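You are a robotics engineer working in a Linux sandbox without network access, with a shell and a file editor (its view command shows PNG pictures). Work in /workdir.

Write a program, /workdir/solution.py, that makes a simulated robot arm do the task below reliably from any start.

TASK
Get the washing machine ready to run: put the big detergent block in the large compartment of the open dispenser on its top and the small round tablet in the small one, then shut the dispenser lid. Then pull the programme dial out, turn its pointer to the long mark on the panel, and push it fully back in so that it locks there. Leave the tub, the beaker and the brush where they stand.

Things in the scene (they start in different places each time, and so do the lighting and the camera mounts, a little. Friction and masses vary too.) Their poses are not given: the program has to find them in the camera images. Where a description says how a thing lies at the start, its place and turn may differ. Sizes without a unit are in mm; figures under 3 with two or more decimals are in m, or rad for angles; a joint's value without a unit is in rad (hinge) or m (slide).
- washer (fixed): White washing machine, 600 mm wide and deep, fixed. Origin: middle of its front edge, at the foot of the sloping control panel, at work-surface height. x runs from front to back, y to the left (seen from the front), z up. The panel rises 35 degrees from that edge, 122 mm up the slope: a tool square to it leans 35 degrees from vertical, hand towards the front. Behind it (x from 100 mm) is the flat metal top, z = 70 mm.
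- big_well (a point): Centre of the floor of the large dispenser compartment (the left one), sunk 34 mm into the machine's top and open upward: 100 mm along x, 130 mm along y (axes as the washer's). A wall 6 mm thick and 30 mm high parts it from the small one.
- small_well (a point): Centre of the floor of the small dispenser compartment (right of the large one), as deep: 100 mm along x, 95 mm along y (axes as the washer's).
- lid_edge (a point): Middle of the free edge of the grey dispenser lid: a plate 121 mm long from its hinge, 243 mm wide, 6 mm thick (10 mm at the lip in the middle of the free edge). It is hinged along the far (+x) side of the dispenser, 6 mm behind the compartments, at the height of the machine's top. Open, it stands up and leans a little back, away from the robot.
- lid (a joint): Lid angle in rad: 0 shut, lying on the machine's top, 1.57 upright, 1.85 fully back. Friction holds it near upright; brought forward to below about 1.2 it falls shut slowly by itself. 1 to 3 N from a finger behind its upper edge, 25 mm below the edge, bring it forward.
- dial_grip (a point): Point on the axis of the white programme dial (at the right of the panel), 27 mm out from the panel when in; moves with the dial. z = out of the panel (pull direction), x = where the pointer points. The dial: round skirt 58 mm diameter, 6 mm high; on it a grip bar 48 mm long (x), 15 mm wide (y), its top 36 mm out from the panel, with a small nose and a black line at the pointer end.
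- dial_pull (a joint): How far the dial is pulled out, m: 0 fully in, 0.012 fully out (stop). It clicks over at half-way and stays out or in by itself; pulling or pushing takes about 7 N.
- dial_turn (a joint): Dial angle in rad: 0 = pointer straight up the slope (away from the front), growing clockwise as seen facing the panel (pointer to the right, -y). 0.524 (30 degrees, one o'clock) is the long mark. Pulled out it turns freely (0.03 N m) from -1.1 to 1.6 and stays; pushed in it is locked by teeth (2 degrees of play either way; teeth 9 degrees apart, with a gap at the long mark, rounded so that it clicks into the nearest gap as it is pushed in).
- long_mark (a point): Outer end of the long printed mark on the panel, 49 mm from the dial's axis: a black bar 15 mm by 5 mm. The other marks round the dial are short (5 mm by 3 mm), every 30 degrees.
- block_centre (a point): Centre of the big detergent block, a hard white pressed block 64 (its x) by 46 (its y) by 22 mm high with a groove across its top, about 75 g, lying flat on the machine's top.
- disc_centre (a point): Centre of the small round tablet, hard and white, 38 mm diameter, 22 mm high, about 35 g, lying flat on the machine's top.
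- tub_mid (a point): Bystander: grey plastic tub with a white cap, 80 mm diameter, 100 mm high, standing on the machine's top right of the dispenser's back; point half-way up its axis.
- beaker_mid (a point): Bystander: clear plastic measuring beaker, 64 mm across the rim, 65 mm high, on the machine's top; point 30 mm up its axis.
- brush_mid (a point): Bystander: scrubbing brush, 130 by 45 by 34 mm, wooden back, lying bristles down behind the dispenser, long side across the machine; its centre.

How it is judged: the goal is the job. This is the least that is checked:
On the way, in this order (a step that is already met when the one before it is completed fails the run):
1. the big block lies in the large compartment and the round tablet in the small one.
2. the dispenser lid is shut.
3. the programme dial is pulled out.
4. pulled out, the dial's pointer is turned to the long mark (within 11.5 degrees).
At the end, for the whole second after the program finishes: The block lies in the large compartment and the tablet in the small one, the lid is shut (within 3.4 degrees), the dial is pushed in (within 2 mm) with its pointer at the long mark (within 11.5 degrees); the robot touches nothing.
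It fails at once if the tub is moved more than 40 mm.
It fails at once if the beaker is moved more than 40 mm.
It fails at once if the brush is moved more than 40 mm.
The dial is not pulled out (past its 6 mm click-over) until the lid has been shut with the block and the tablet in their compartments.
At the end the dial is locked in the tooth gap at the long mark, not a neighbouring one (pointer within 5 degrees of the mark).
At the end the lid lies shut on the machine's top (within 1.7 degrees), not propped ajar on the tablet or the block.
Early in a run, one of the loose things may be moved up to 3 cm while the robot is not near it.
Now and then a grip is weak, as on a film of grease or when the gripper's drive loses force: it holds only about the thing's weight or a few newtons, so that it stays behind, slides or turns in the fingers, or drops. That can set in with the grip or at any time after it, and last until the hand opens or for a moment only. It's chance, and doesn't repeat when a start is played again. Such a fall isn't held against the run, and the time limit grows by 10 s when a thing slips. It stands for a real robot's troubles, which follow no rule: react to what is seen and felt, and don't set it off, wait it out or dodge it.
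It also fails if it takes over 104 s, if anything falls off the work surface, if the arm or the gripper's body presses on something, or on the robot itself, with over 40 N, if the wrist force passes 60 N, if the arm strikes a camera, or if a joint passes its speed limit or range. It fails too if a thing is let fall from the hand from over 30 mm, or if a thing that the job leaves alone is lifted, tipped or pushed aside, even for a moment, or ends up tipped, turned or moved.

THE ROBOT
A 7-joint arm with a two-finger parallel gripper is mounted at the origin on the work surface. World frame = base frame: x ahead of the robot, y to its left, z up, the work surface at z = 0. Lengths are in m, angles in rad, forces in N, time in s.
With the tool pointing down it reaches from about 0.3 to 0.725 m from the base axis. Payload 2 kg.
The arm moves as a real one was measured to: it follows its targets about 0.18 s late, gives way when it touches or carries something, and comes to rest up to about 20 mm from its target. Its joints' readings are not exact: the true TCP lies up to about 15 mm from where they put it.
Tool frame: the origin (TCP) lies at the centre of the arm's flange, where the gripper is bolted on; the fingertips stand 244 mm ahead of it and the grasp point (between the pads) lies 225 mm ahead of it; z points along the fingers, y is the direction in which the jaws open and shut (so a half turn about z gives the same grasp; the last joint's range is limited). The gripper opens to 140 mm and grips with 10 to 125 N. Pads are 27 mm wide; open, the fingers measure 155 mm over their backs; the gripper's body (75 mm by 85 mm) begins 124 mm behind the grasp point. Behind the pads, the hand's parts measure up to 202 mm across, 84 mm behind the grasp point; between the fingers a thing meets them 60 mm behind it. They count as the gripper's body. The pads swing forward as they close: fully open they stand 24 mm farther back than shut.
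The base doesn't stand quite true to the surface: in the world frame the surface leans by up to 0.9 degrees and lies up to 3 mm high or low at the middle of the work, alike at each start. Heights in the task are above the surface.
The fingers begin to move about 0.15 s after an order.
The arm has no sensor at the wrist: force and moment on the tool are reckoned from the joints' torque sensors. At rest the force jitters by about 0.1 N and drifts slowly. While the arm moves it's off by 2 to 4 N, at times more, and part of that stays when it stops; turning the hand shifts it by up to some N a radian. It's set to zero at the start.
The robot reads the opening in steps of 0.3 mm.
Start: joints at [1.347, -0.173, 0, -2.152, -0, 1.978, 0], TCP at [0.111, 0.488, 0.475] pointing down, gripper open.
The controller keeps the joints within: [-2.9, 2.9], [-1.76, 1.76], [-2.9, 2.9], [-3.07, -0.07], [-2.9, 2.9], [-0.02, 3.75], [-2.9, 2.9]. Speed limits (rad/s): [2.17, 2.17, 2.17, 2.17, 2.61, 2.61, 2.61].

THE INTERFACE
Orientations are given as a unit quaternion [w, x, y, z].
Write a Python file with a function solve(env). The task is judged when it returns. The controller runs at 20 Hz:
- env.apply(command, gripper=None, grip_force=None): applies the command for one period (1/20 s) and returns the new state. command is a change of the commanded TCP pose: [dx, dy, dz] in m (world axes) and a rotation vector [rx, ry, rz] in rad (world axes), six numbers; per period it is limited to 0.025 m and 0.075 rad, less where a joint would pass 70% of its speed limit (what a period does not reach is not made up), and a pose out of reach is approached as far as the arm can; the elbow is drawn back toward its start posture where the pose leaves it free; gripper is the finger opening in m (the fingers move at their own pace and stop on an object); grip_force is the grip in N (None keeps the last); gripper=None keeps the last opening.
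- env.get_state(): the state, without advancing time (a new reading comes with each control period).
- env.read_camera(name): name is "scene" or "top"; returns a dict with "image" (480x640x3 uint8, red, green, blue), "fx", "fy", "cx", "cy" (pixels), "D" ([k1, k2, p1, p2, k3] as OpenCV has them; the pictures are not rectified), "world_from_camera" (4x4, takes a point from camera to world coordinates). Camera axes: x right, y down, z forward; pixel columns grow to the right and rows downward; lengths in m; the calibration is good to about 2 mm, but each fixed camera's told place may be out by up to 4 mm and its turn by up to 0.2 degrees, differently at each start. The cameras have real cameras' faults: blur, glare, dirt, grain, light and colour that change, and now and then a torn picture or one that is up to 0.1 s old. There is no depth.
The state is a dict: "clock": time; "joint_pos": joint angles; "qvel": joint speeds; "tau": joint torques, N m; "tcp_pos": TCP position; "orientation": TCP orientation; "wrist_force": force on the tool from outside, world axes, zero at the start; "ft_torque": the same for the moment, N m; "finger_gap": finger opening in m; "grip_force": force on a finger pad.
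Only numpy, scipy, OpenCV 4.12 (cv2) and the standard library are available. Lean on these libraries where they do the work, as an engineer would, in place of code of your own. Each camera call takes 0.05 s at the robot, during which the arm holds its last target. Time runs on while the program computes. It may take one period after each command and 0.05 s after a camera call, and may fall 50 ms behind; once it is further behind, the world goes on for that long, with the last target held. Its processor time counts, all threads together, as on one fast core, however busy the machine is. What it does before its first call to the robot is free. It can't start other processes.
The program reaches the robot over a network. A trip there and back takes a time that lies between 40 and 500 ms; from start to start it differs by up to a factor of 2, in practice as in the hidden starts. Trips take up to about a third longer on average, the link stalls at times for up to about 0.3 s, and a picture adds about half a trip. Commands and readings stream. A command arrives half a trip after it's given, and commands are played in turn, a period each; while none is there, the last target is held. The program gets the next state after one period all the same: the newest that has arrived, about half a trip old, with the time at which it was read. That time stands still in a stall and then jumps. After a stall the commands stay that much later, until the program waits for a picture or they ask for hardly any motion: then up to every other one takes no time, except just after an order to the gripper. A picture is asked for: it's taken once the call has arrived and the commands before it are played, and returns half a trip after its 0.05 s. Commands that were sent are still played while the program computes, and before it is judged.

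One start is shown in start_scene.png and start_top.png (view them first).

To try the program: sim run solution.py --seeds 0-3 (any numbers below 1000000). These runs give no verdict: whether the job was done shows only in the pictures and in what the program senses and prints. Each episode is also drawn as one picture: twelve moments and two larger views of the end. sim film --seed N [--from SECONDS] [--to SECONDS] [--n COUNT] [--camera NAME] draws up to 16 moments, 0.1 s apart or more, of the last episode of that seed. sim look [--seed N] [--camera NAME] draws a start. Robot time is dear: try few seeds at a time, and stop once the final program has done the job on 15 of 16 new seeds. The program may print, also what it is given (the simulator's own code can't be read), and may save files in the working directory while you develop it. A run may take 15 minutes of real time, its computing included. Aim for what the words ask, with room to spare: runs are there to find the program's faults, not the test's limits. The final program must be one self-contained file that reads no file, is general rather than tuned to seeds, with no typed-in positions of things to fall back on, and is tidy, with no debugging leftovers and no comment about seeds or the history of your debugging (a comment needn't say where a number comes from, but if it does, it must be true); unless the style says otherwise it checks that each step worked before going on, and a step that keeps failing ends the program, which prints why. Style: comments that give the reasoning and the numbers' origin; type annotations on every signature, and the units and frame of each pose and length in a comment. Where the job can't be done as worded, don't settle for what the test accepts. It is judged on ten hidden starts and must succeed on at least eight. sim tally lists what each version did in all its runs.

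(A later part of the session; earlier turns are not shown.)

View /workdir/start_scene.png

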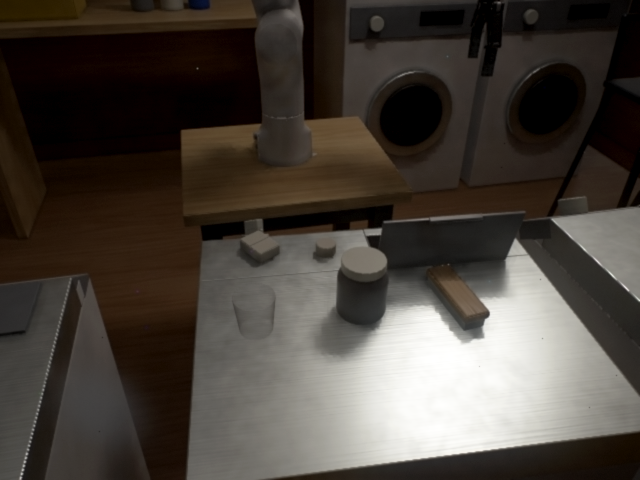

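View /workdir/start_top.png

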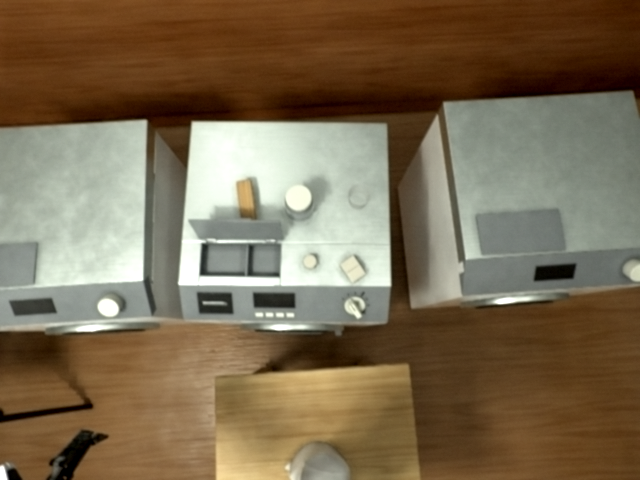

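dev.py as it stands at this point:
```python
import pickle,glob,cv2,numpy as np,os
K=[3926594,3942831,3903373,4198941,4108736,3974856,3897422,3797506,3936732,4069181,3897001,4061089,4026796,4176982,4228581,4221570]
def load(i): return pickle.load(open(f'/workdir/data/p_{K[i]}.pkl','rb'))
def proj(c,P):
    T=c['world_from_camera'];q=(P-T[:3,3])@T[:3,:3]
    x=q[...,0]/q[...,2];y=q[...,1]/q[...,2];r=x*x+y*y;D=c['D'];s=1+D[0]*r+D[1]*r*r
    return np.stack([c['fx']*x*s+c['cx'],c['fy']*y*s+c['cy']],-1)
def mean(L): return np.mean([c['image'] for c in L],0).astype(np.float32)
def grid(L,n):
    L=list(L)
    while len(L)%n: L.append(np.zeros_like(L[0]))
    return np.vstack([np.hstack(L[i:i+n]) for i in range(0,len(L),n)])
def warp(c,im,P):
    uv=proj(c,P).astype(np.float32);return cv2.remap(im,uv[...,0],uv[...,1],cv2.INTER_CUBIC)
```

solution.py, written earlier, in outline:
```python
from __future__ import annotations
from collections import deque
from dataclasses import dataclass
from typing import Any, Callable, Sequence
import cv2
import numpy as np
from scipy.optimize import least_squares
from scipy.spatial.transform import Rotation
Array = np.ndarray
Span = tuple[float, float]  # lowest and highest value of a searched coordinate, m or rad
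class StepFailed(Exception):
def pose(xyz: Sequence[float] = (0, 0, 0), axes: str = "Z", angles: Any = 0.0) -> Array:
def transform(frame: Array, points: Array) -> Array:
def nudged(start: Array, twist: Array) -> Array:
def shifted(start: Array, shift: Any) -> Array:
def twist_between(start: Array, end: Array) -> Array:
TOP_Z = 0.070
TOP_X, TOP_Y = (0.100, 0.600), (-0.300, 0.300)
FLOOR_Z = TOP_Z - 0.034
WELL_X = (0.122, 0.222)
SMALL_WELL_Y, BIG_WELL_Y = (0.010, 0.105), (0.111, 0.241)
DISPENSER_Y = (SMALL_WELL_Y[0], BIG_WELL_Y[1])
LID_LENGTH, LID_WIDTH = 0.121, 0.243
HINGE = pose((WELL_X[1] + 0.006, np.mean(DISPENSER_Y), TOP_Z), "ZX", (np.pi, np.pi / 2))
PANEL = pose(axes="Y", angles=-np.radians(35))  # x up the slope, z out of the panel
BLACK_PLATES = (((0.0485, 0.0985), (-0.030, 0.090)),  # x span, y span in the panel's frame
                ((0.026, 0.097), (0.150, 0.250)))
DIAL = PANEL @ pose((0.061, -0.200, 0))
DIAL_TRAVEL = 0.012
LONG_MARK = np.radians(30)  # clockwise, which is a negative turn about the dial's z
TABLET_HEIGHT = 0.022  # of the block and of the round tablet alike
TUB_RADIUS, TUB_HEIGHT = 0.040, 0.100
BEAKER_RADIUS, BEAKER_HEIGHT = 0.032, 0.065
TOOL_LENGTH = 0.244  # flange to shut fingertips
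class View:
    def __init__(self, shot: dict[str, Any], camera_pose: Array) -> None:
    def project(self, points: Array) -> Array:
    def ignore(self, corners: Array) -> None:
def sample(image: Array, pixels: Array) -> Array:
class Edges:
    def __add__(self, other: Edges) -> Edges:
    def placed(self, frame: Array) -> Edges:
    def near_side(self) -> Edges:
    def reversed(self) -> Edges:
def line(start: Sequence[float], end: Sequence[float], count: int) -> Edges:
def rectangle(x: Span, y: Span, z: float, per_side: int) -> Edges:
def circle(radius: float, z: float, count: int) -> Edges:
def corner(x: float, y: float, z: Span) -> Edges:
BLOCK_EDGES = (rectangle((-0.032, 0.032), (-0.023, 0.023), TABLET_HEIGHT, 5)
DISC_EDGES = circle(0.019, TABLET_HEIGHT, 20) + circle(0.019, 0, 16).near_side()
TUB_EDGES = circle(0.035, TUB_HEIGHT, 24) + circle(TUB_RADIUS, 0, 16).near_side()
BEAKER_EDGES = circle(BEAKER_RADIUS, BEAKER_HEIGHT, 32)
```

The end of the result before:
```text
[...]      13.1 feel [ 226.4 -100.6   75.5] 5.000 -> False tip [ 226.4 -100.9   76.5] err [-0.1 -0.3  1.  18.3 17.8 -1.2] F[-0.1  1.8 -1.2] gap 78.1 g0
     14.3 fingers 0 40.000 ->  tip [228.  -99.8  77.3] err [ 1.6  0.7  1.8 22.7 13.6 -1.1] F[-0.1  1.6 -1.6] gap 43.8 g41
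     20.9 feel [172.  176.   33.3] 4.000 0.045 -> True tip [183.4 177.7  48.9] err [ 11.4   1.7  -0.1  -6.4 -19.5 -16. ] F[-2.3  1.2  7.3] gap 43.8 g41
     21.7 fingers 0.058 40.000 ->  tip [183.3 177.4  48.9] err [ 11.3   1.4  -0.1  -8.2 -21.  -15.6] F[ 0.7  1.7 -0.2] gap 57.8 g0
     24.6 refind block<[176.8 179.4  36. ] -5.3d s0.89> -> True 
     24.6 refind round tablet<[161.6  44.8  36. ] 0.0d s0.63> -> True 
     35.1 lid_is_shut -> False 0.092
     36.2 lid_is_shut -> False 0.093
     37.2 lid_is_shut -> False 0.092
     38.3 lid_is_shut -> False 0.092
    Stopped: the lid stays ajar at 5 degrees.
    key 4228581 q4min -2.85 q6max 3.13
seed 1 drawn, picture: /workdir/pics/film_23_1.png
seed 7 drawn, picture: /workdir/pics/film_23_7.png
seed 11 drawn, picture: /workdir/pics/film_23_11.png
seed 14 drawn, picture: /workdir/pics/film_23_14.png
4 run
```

```bash
cd /workdir; python3 plot.py 1 49 68; cat > v11.py <<'E'
from dev import *
from solution import *
def crop(L,i,c=(.17,.05,.07),S=4,sz=(660,440)):
    n,sh,st,tip=L['looks'][i];v=View(sh,L['C'][n]);m=v.project(np.array(c)).round()-np.array(sz)/2/S
    im=cv2.warpAffine(sh['image'][...,::-1],np.array([[S,0,-S*m[0]],[0,S,-S*m[1]]]),sz,flags=cv2.INTER_CUBIC)
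    if im.mean()<60: im=(255*(im/255.)**.5).astype(np.uint8)
    cv2.putText(im,f'{n} {st["clock"]:.1f}',(5,15),0,.5,(0,0,255));return im,lambda P:((v.project(P)-m)*S).round().astype(int)
def RL(k): return pickle.load(open(f'data/r_{K[k] if k<16 else k}.pkl','rb'))
if __name__=='__main__':
  A=[]
  L=RL(14)
  for i in(2,5,6):A.append(crop(L,i,S=3)[0])
  for sd,i in((14,-2),(14,-1),(7,-2),(7,-1)):
    im,p=crop(RL(sd),i,(.17,.12,.07))
    for q in p(LID_EDGES.placed(HINGE).points):cv2.circle(im,tuple(q),1,(0,0,255),-1)
    A.append(im)
  for i in(-2,-1):A.append(crop(RL(11),i,DIAL[:3,3],8)[0])
  cv2.imwrite('s.png',grid(A,3))
E
python3 v11.py
```

View /workdir/s.png

View /workdir/t.png

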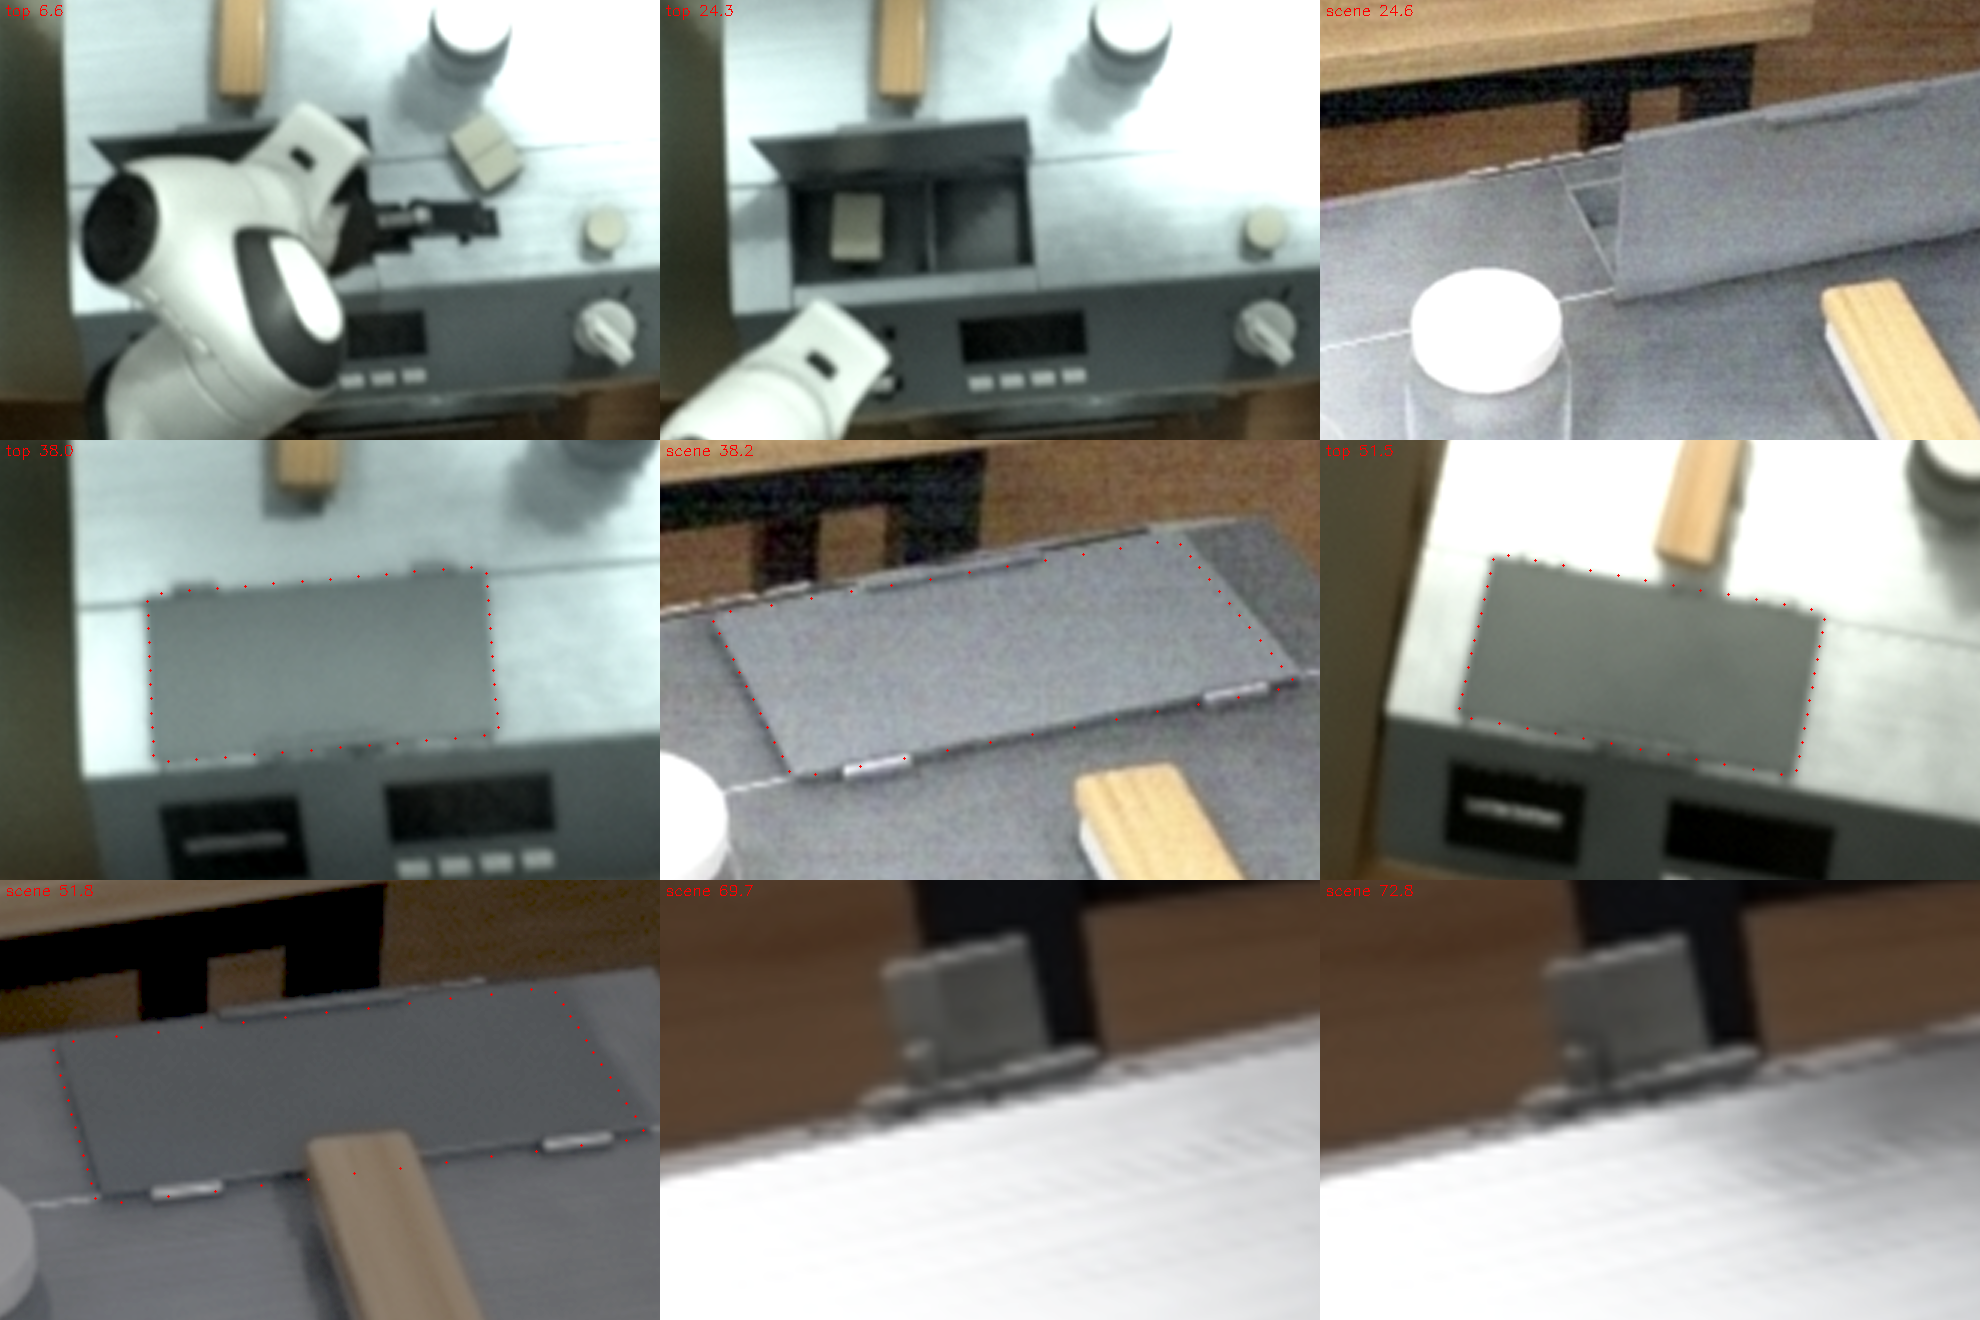

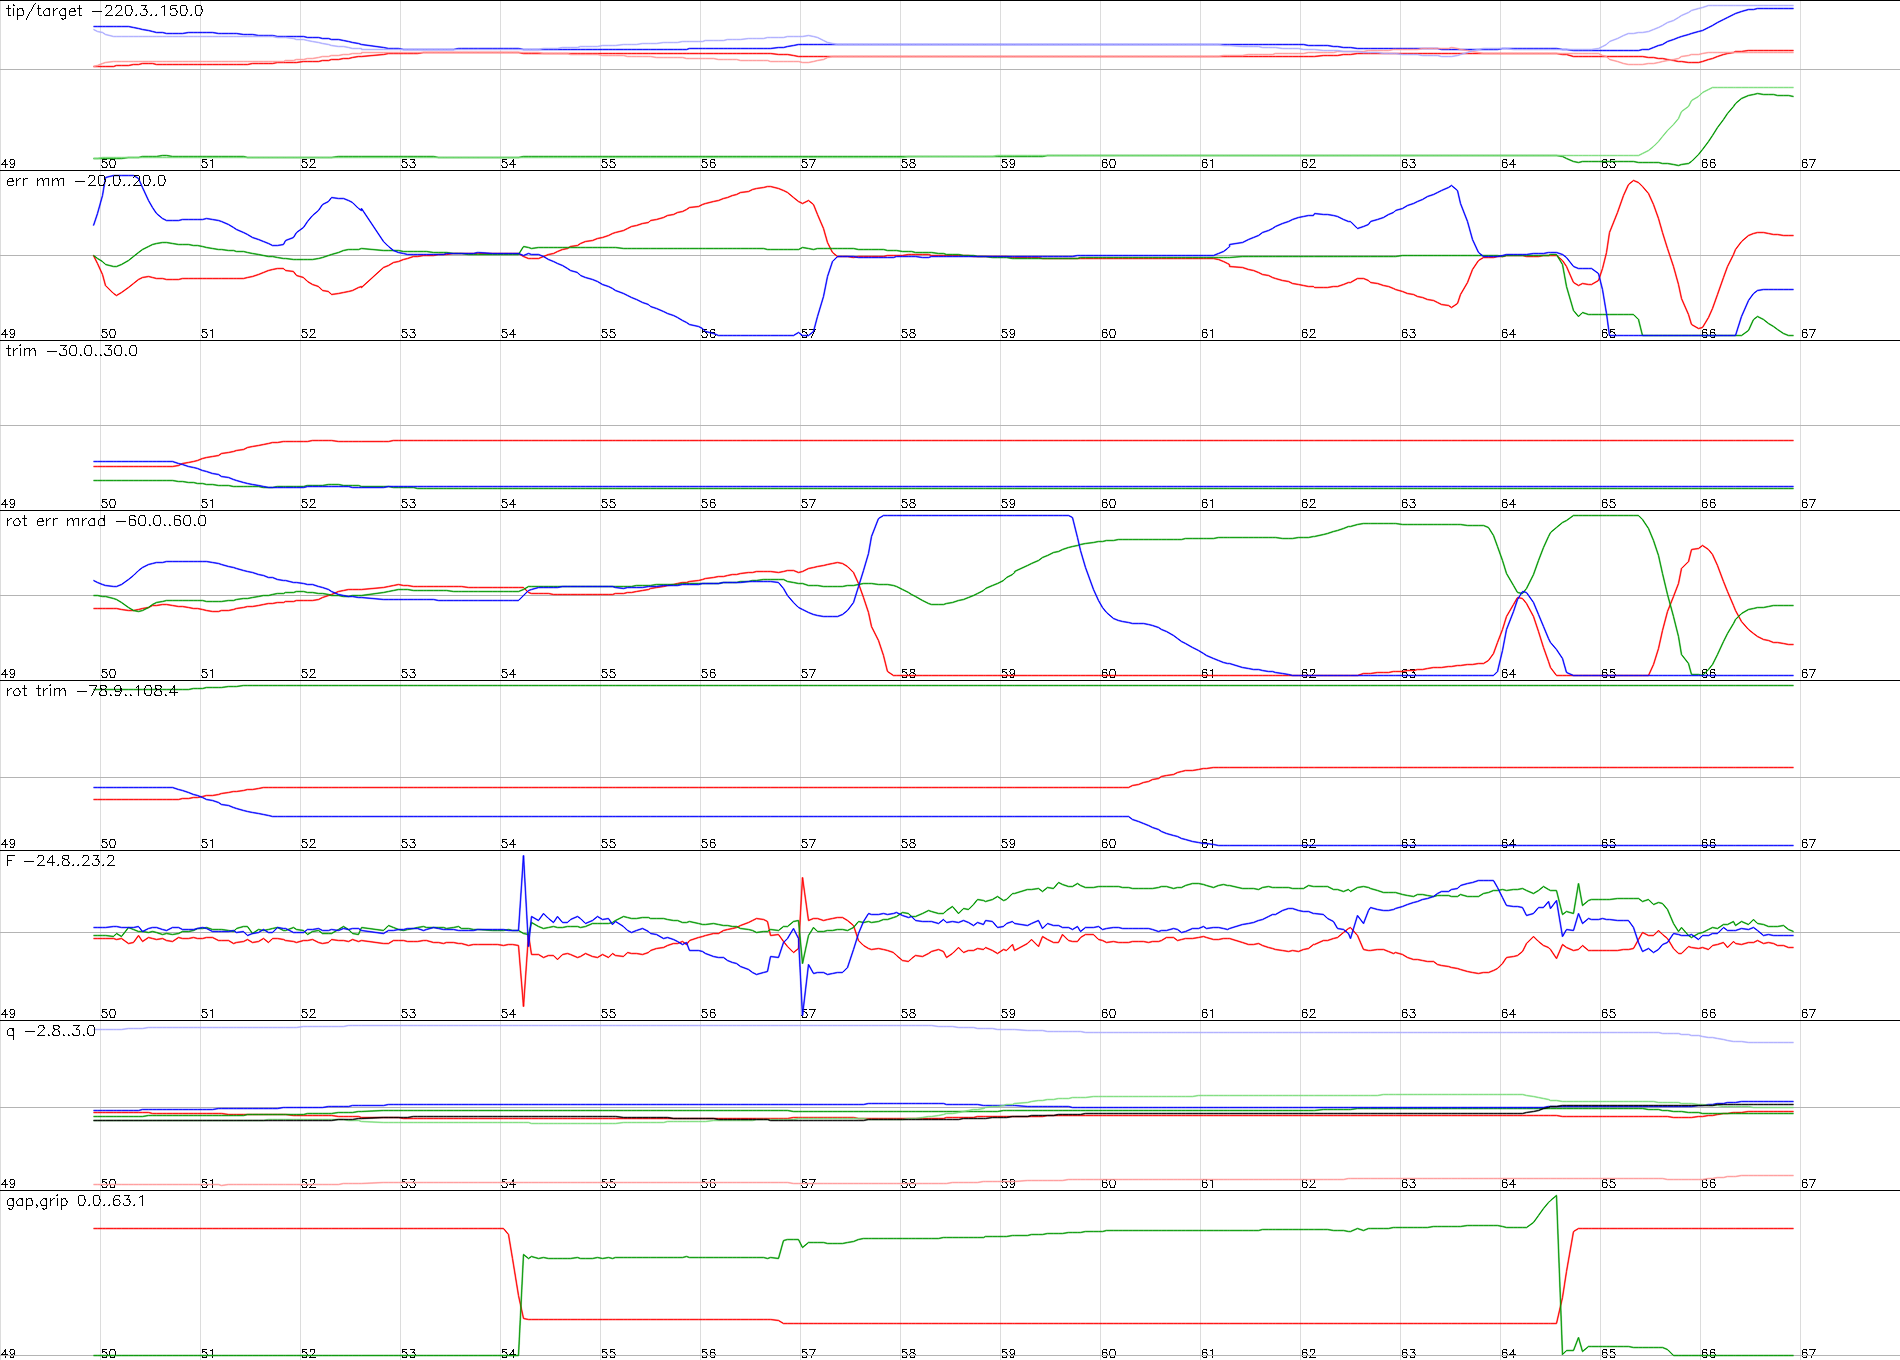

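```bash
cd /workdir; export OMP_NUM_THREADS=1; cat > v12.py <<'E'
from v11 import *
np.set_printoptions(suppress=True,linewidth=200,precision=2)
for sd,a,b in((1,37.5,48),(14,24.6,34)):
  for s in RL(sd)['steps'][::8]:
    if a<s[0]['clock']<b: print('%.1f'%s[0]['clock'],(s[2][:3,3]*1e3).round(),(twist_between(s[2],s[1])*1e3).round(),(s[3]*1e3).round(),s[0]['joint_pos'],s[4].round())
E
python3 v12.py; sim film --seed 1 --from 38 --to 48 --n 8
```

```text
38.0 [ 93.  75. 183.] [-35. -21. -22. -13.  -9.   8.] [ 12. -13.  14. -15. -25. -20.] [ 0.24 -0.31  0.03 -2.55 -0.11  2.49  0.3 ] [-3.  1. -2.]
38.4 [164. 104. 220.] [-55. -28. -22.  -9. -31.  10.] [ 12. -13.  14. -15. -25. -20.] [ 0.24 -0.21  0.05 -2.36 -0.11  2.42  0.32] [-4.  0. -0.]
38.8 [218. 106. 219.] [-48.  -3.   1.  -4. -22.  11.] [ 12. -13.  14. -15. -25. -20.] [ 0.25 -0.04  0.05 -2.1  -0.11  2.33  0.33] [-2.  2. -0.]
39.2 [244. 106. 198.] [-17.   2.  21.   3. -22.  -8.] [ 12. -13.  14. -15. -25. -20.] [ 0.25  0.13  0.04 -1.89 -0.11  2.29  0.33] [-4.  0. -1.]
39.6 [244. 106. 160.] [ -0.   3.  48.   1. -12. -13.] [ 12. -13.  14. -15. -25. -20.] [ 0.25  0.2   0.03 -1.82 -0.11  2.28  0.33] [-3.  1.  0.]
40.0 [244. 106. 160.] [ 16.   3.  23.   8. -41. -10.] [ 12. -13.  14. -15. -25. -20.] [ 0.25  0.25  0.02 -1.84 -0.11  2.37  0.33] [-2.  0.  7.]
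40.4 [244. 106. 160.] [ 17.   3.  23.   8. -42. -10.] [ 12. -13.  14. -15. -25. -20.] [ 0.25  0.25  0.02 -1.84 -0.11  2.38  0.33] [-2.  1.  8.]
40.8 [244. 106. 160.] [ 17.   3.  22.   8. -46. -10.] [ 12. -13.  14. -15. -25. -20.] [ 0.25  0.25  0.02 -1.84 -0.11  2.38  0.33] [ 0.  2. 16.]
41.2 [244. 106. 160.] [ 18.   3.  22.   8. -47. -10.] [  8. -15.  10. -19.  -3. -14.] [ 0.26  0.25  0.02 -1.85 -0.11  2.39  0.33] [ 1.  2. 16.]
41.6 [244. 106. 160.] [ 18.   3.  22.   6. -48.  -8.] [  4. -16.   7. -23.  19.  -9.] [ 0.26  0.25  0.01 -1.85 -0.11  2.39  0.32] [ 1.  2. 17.]
42.0 [244. 106. 160.] [ 18.   3.  22.   4. -47.   0.] [ -0. -18.   2. -26.  44.  -6.] [ 0.26  0.25  0.01 -1.85 -0.11  2.39  0.32] [ 1.  3. 19.]
42.4 [244. 106. 160.] [ 16.   3.  22.  -1. -40.   7.] [ -5. -20.  -2. -28.  69.  -8.] [ 0.26  0.25  0.01 -1.84 -0.11  2.38  0.31] [ 2.  4. 21.]
42.8 [244. 106. 160.] [ 12.   3.  22.  -2. -23.   8.] [ -9. -22.  -7. -27.  90. -12.] [ 0.26  0.25  0.01 -1.83 -0.11  2.35  0.3 ] [ 1.  3. 22.]
43.2 [244. 106. 160.] [ 8.  2. 23.  1. -4.  4.] [-13. -23. -11. -26. 100. -16.] [ 0.26  0.25  0.01 -1.82 -0.1   2.32  0.3 ] [ 0.  5. 25.]
43.6 [227. 106. 160.] [24.  2. 23.  4.  1.  0.] [-15. -24. -12. -26. 101. -17.] [ 0.26  0.25  0.01 -1.81 -0.09  2.31  0.3 ] [ 2.  5. 26.]
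44.0 [181. 106. 160.] [69.  2. 23.  5.  2. -0.] [-15. -24. -12. -26. 101. -17.] [ 0.27  0.25  0.01 -1.82 -0.09  2.31  0.3 ] [ 2.  3. 29.]
44.4 [169. 106. 175.] [31.  2.  5. -6. 38. 17.] [-15. -24. -12. -26. 101. -17.] [ 0.28  0.14  0.01 -1.96 -0.09  2.31  0.3 ] [-7.  3. 32.]
44.8 [169. 105. 221.] [-46.  -8. -99. -28. 170.  18.] [-15. -24. -12. -26. 101. -17.] [ 0.3   0.09  0.   -2.13 -0.07  2.3   0.3 ] [-5.  1. -2.]
45.2 [146.  60. 202.] [-13.  31. -35.  21. 151. -76.] [-15. -24. -12. -26. 101. -17.] [ 0.3   0.05 -0.   -2.07 -0.07  2.22  0.3 ] [-3.  2.  1.]
45.6 [ 96. -35. 162.] [  24.  101.   -5.   83.  171. -208.] [-15. -24. -12. -26. 101. -17.] [ 0.28  0.02 -0.02 -2.12 -0.09  2.21  0.24] [-4.  1. -0.]
46.0 [  42. -137.  120.] [  38.  106.    2.   86.  172. -248.] [-15. -24. -12. -26. 101. -17.] [ 0.21 -0.08 -0.08 -2.35 -0.2   2.34  0.04] [-3.  2. -1.]
46.4 [  10. -197.   95.] [  14.   57.  -15.   38.  167. -183.] [-15. -24. -12. -26. 101. -17.] [ 0.08 -0.18 -0.16 -2.61 -0.4   2.54 -0.18] [-2.  0. -0.]
46.8 [   8. -202.   93.] [-27. -11. -43. -27. 164. -62.] [-15. -24. -12. -26. 101. -17.] [-0.09 -0.2  -0.22 -2.76 -0.59  2.72 -0.33] [-2. -0.  0.]
47.2 [ -25. -223.   47.] [-2. -1. -3. -3.  9.  1.] [-15. -24. -12. -26. 101. -17.] [-0.14 -0.2  -0.21 -2.78 -0.63  2.76 -0.37] [-2.  1.  1.]
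47.6 [   3. -205.   87.] [-29. -19. -41. -39. 139. -22.] [-15. -24. -12. -26. 101. -17.] [-0.17 -0.2  -0.18 -2.78 -0.63  2.76 -0.37] [-2.  0.  1.]
25.0 [103. 144. 190.] [-43.  30. -27. -15. -20. -11.] [ 14. -11.  12. -19. -33. -37.] [ 0.35 -0.3   0.03 -2.54 -0.17  2.47  0.42] [-0.  1. -1.]
25.4 [168. 106. 226.] [-63.  37. -30. -14. -45. -35.] [ 14. -11.  12. -19. -33. -37.] [ 0.32 -0.25 -0.02 -2.41 -0.17  2.43  0.36] [-1.  1. -2.]
25.8 [234. 106. 223.] [-60.  -5.   5. -22. -43. -43.] [ 14. -11.  12. -19. -33. -37.] [ 0.27 -0.1  -0.07 -2.17 -0.13  2.34  0.24] [ 1.  1. -1.]
26.2 [276. 106. 215.] [-53.  -1.  13. -19. -44. -40.] [ 14. -11.  12. -19. -33. -37.] [ 0.27  0.05 -0.07 -1.99 -0.11  2.32  0.21] [-1.  1.  0.]
26.6 [276. 106. 163.] [  6.  -2.  50. -25. -34. -43.] [ 14. -11.  12. -19. -33. -37.] [ 0.25  0.24 -0.07 -1.77 -0.09  2.28  0.19] [1. 1. 0.]
27.0 [276. 106. 163.] [  8.  -2.   3. -29. -15. -39.] [ 14. -11.  12. -19. -33. -37.] [ 0.25  0.3  -0.07 -1.8  -0.09  2.35  0.19] [-1.  1. -1.]
27.4 [276. 106. 163.] [  8.  -2.  -2. -28. -14. -39.] [ 11. -11.  12. -10. -29. -25.] [ 0.24  0.31 -0.07 -1.8  -0.09  2.36  0.19] [ 1.  1. -1.]
27.8 [276. 106. 163.] [  8.  -1.  -2. -22. -12. -34.] [  7. -10.  13.   7. -20.  -1.] [ 0.23  0.31 -0.06 -1.8  -0.09  2.36  0.18] [ 0.  1. -1.]
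28.2 [276. 106. 163.] [  8.  -1.  -0.  -4. -11. -11.] [  3.  -9.  15.  17. -13.  16.] [ 0.21  0.31 -0.05 -1.8  -0.06  2.36  0.13] [-0.  1. -1.]
28.6 [276. 106. 163.] [  8.   0.   2.   7. -12.   7.] [-2. -9. 14. 17. -6. 19.] [ 0.2   0.3  -0.04 -1.81 -0.04  2.36  0.1 ] [-0.  2. -1.]
28.8 [260. 106. 163.] [ 22.   1.   2.   9. -11.  11.] [-3. -9. 14. 16. -4. 18.] [ 0.2   0.3  -0.04 -1.81 -0.04  2.36  0.1 ] [ 1. -0. -1.]
29.4 [215. 106. 163.] [58.  1.  1.  9. -2. 12.] [-3. -9. 14. 16. -4. 18.] [ 0.2   0.28 -0.03 -1.84 -0.04  2.36  0.1 ] [ 1.  1. -1.]
29.8 [175. 106. 163.] [61.  1.  1. 11. 16. 17.] [-3. -9. 14. 16. -4. 18.] [ 0.2   0.18 -0.03 -1.96 -0.04  2.37  0.1 ] [ 0.  1. -0.]
30.2 [166. 106. 181.] [ 22.   1. -16.  14.  21.  24.] [-3. -9. 14. 16. -4. 18.] [ 0.2   0.05 -0.02 -2.13 -0.04  2.4   0.1 ] [-0.  1. -1.]
30.6 [166. 104. 220.] [ -3.   2. -53.  18.  20.  24.] [-3. -9. 14. 16. -4. 18.] [ 0.2  -0.03 -0.02 -2.22 -0.04  2.41  0.1 ] [-0.  1. -1.]
31.0 [150.  74. 208.] [ 13.  33.  13.  78.  -2. -61.] [-3. -9. 14. 16. -4. 18.] [ 0.2  -0.1  -0.02 -2.17 -0.04  2.32  0.1 ] [-0.  1.  1.]
31.4 [117.  11. 181.] [  39.   85.   36.  180.   15. -204.] [-3. -9. 14. 16. -4. 18.] [ 0.18 -0.11 -0.02 -2.19 -0.04  2.31  0.05] [ 0.  1. -1.]
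31.8 [ 76. -68. 148.] [  55.  107.   45.  225.   31. -285.] [-3. -9. 14. 16. -4. 18.] [ 0.14 -0.17 -0.05 -2.31 -0.12  2.37 -0.13] [ 0.  1. -0.]
32.2 [  38. -142.  118.] [  54.  101.   44.  220.   28. -285.] [-3. -9. 14. 16. -4. 18.] [ 0.07 -0.26 -0.11 -2.5  -0.27  2.51 -0.37] [-0.  0. -0.]
32.6 [  13. -191.   97.] [  37.   69.   31.  168.   23. -205.] [-3. -9. 14. 16. -4. 18.] [-0.06 -0.31 -0.19 -2.69 -0.45  2.72 -0.63] [-1.  0. -0.]
33.0 [   7. -202.   93.] [ 10.  25.  14.  85.  15. -74.] [-3. -9. 14. 16. -4. 18.] [-0.21 -0.32 -0.24 -2.81 -0.61  2.92 -0.83] [ 1.  1. -2.]
33.4 [   7. -202.   93.] [-6.  4.  8. 39.  7. -2.] [-3. -9. 14. 16. -4. 18.] [-0.3  -0.31 -0.26 -2.85 -0.68  3.01 -0.93] [-0.  0. -1.]
33.8 [   7. -202.   93.] [-6.  3.  8. 33.  8.  8.] [ -0. -10.  11.  -1.  -7.  16.] [-0.31 -0.31 -0.25 -2.85 -0.68  3.02 -0.95] [-0.  0. -1.]
picture: /workdir/pics/part_0_1.png
```

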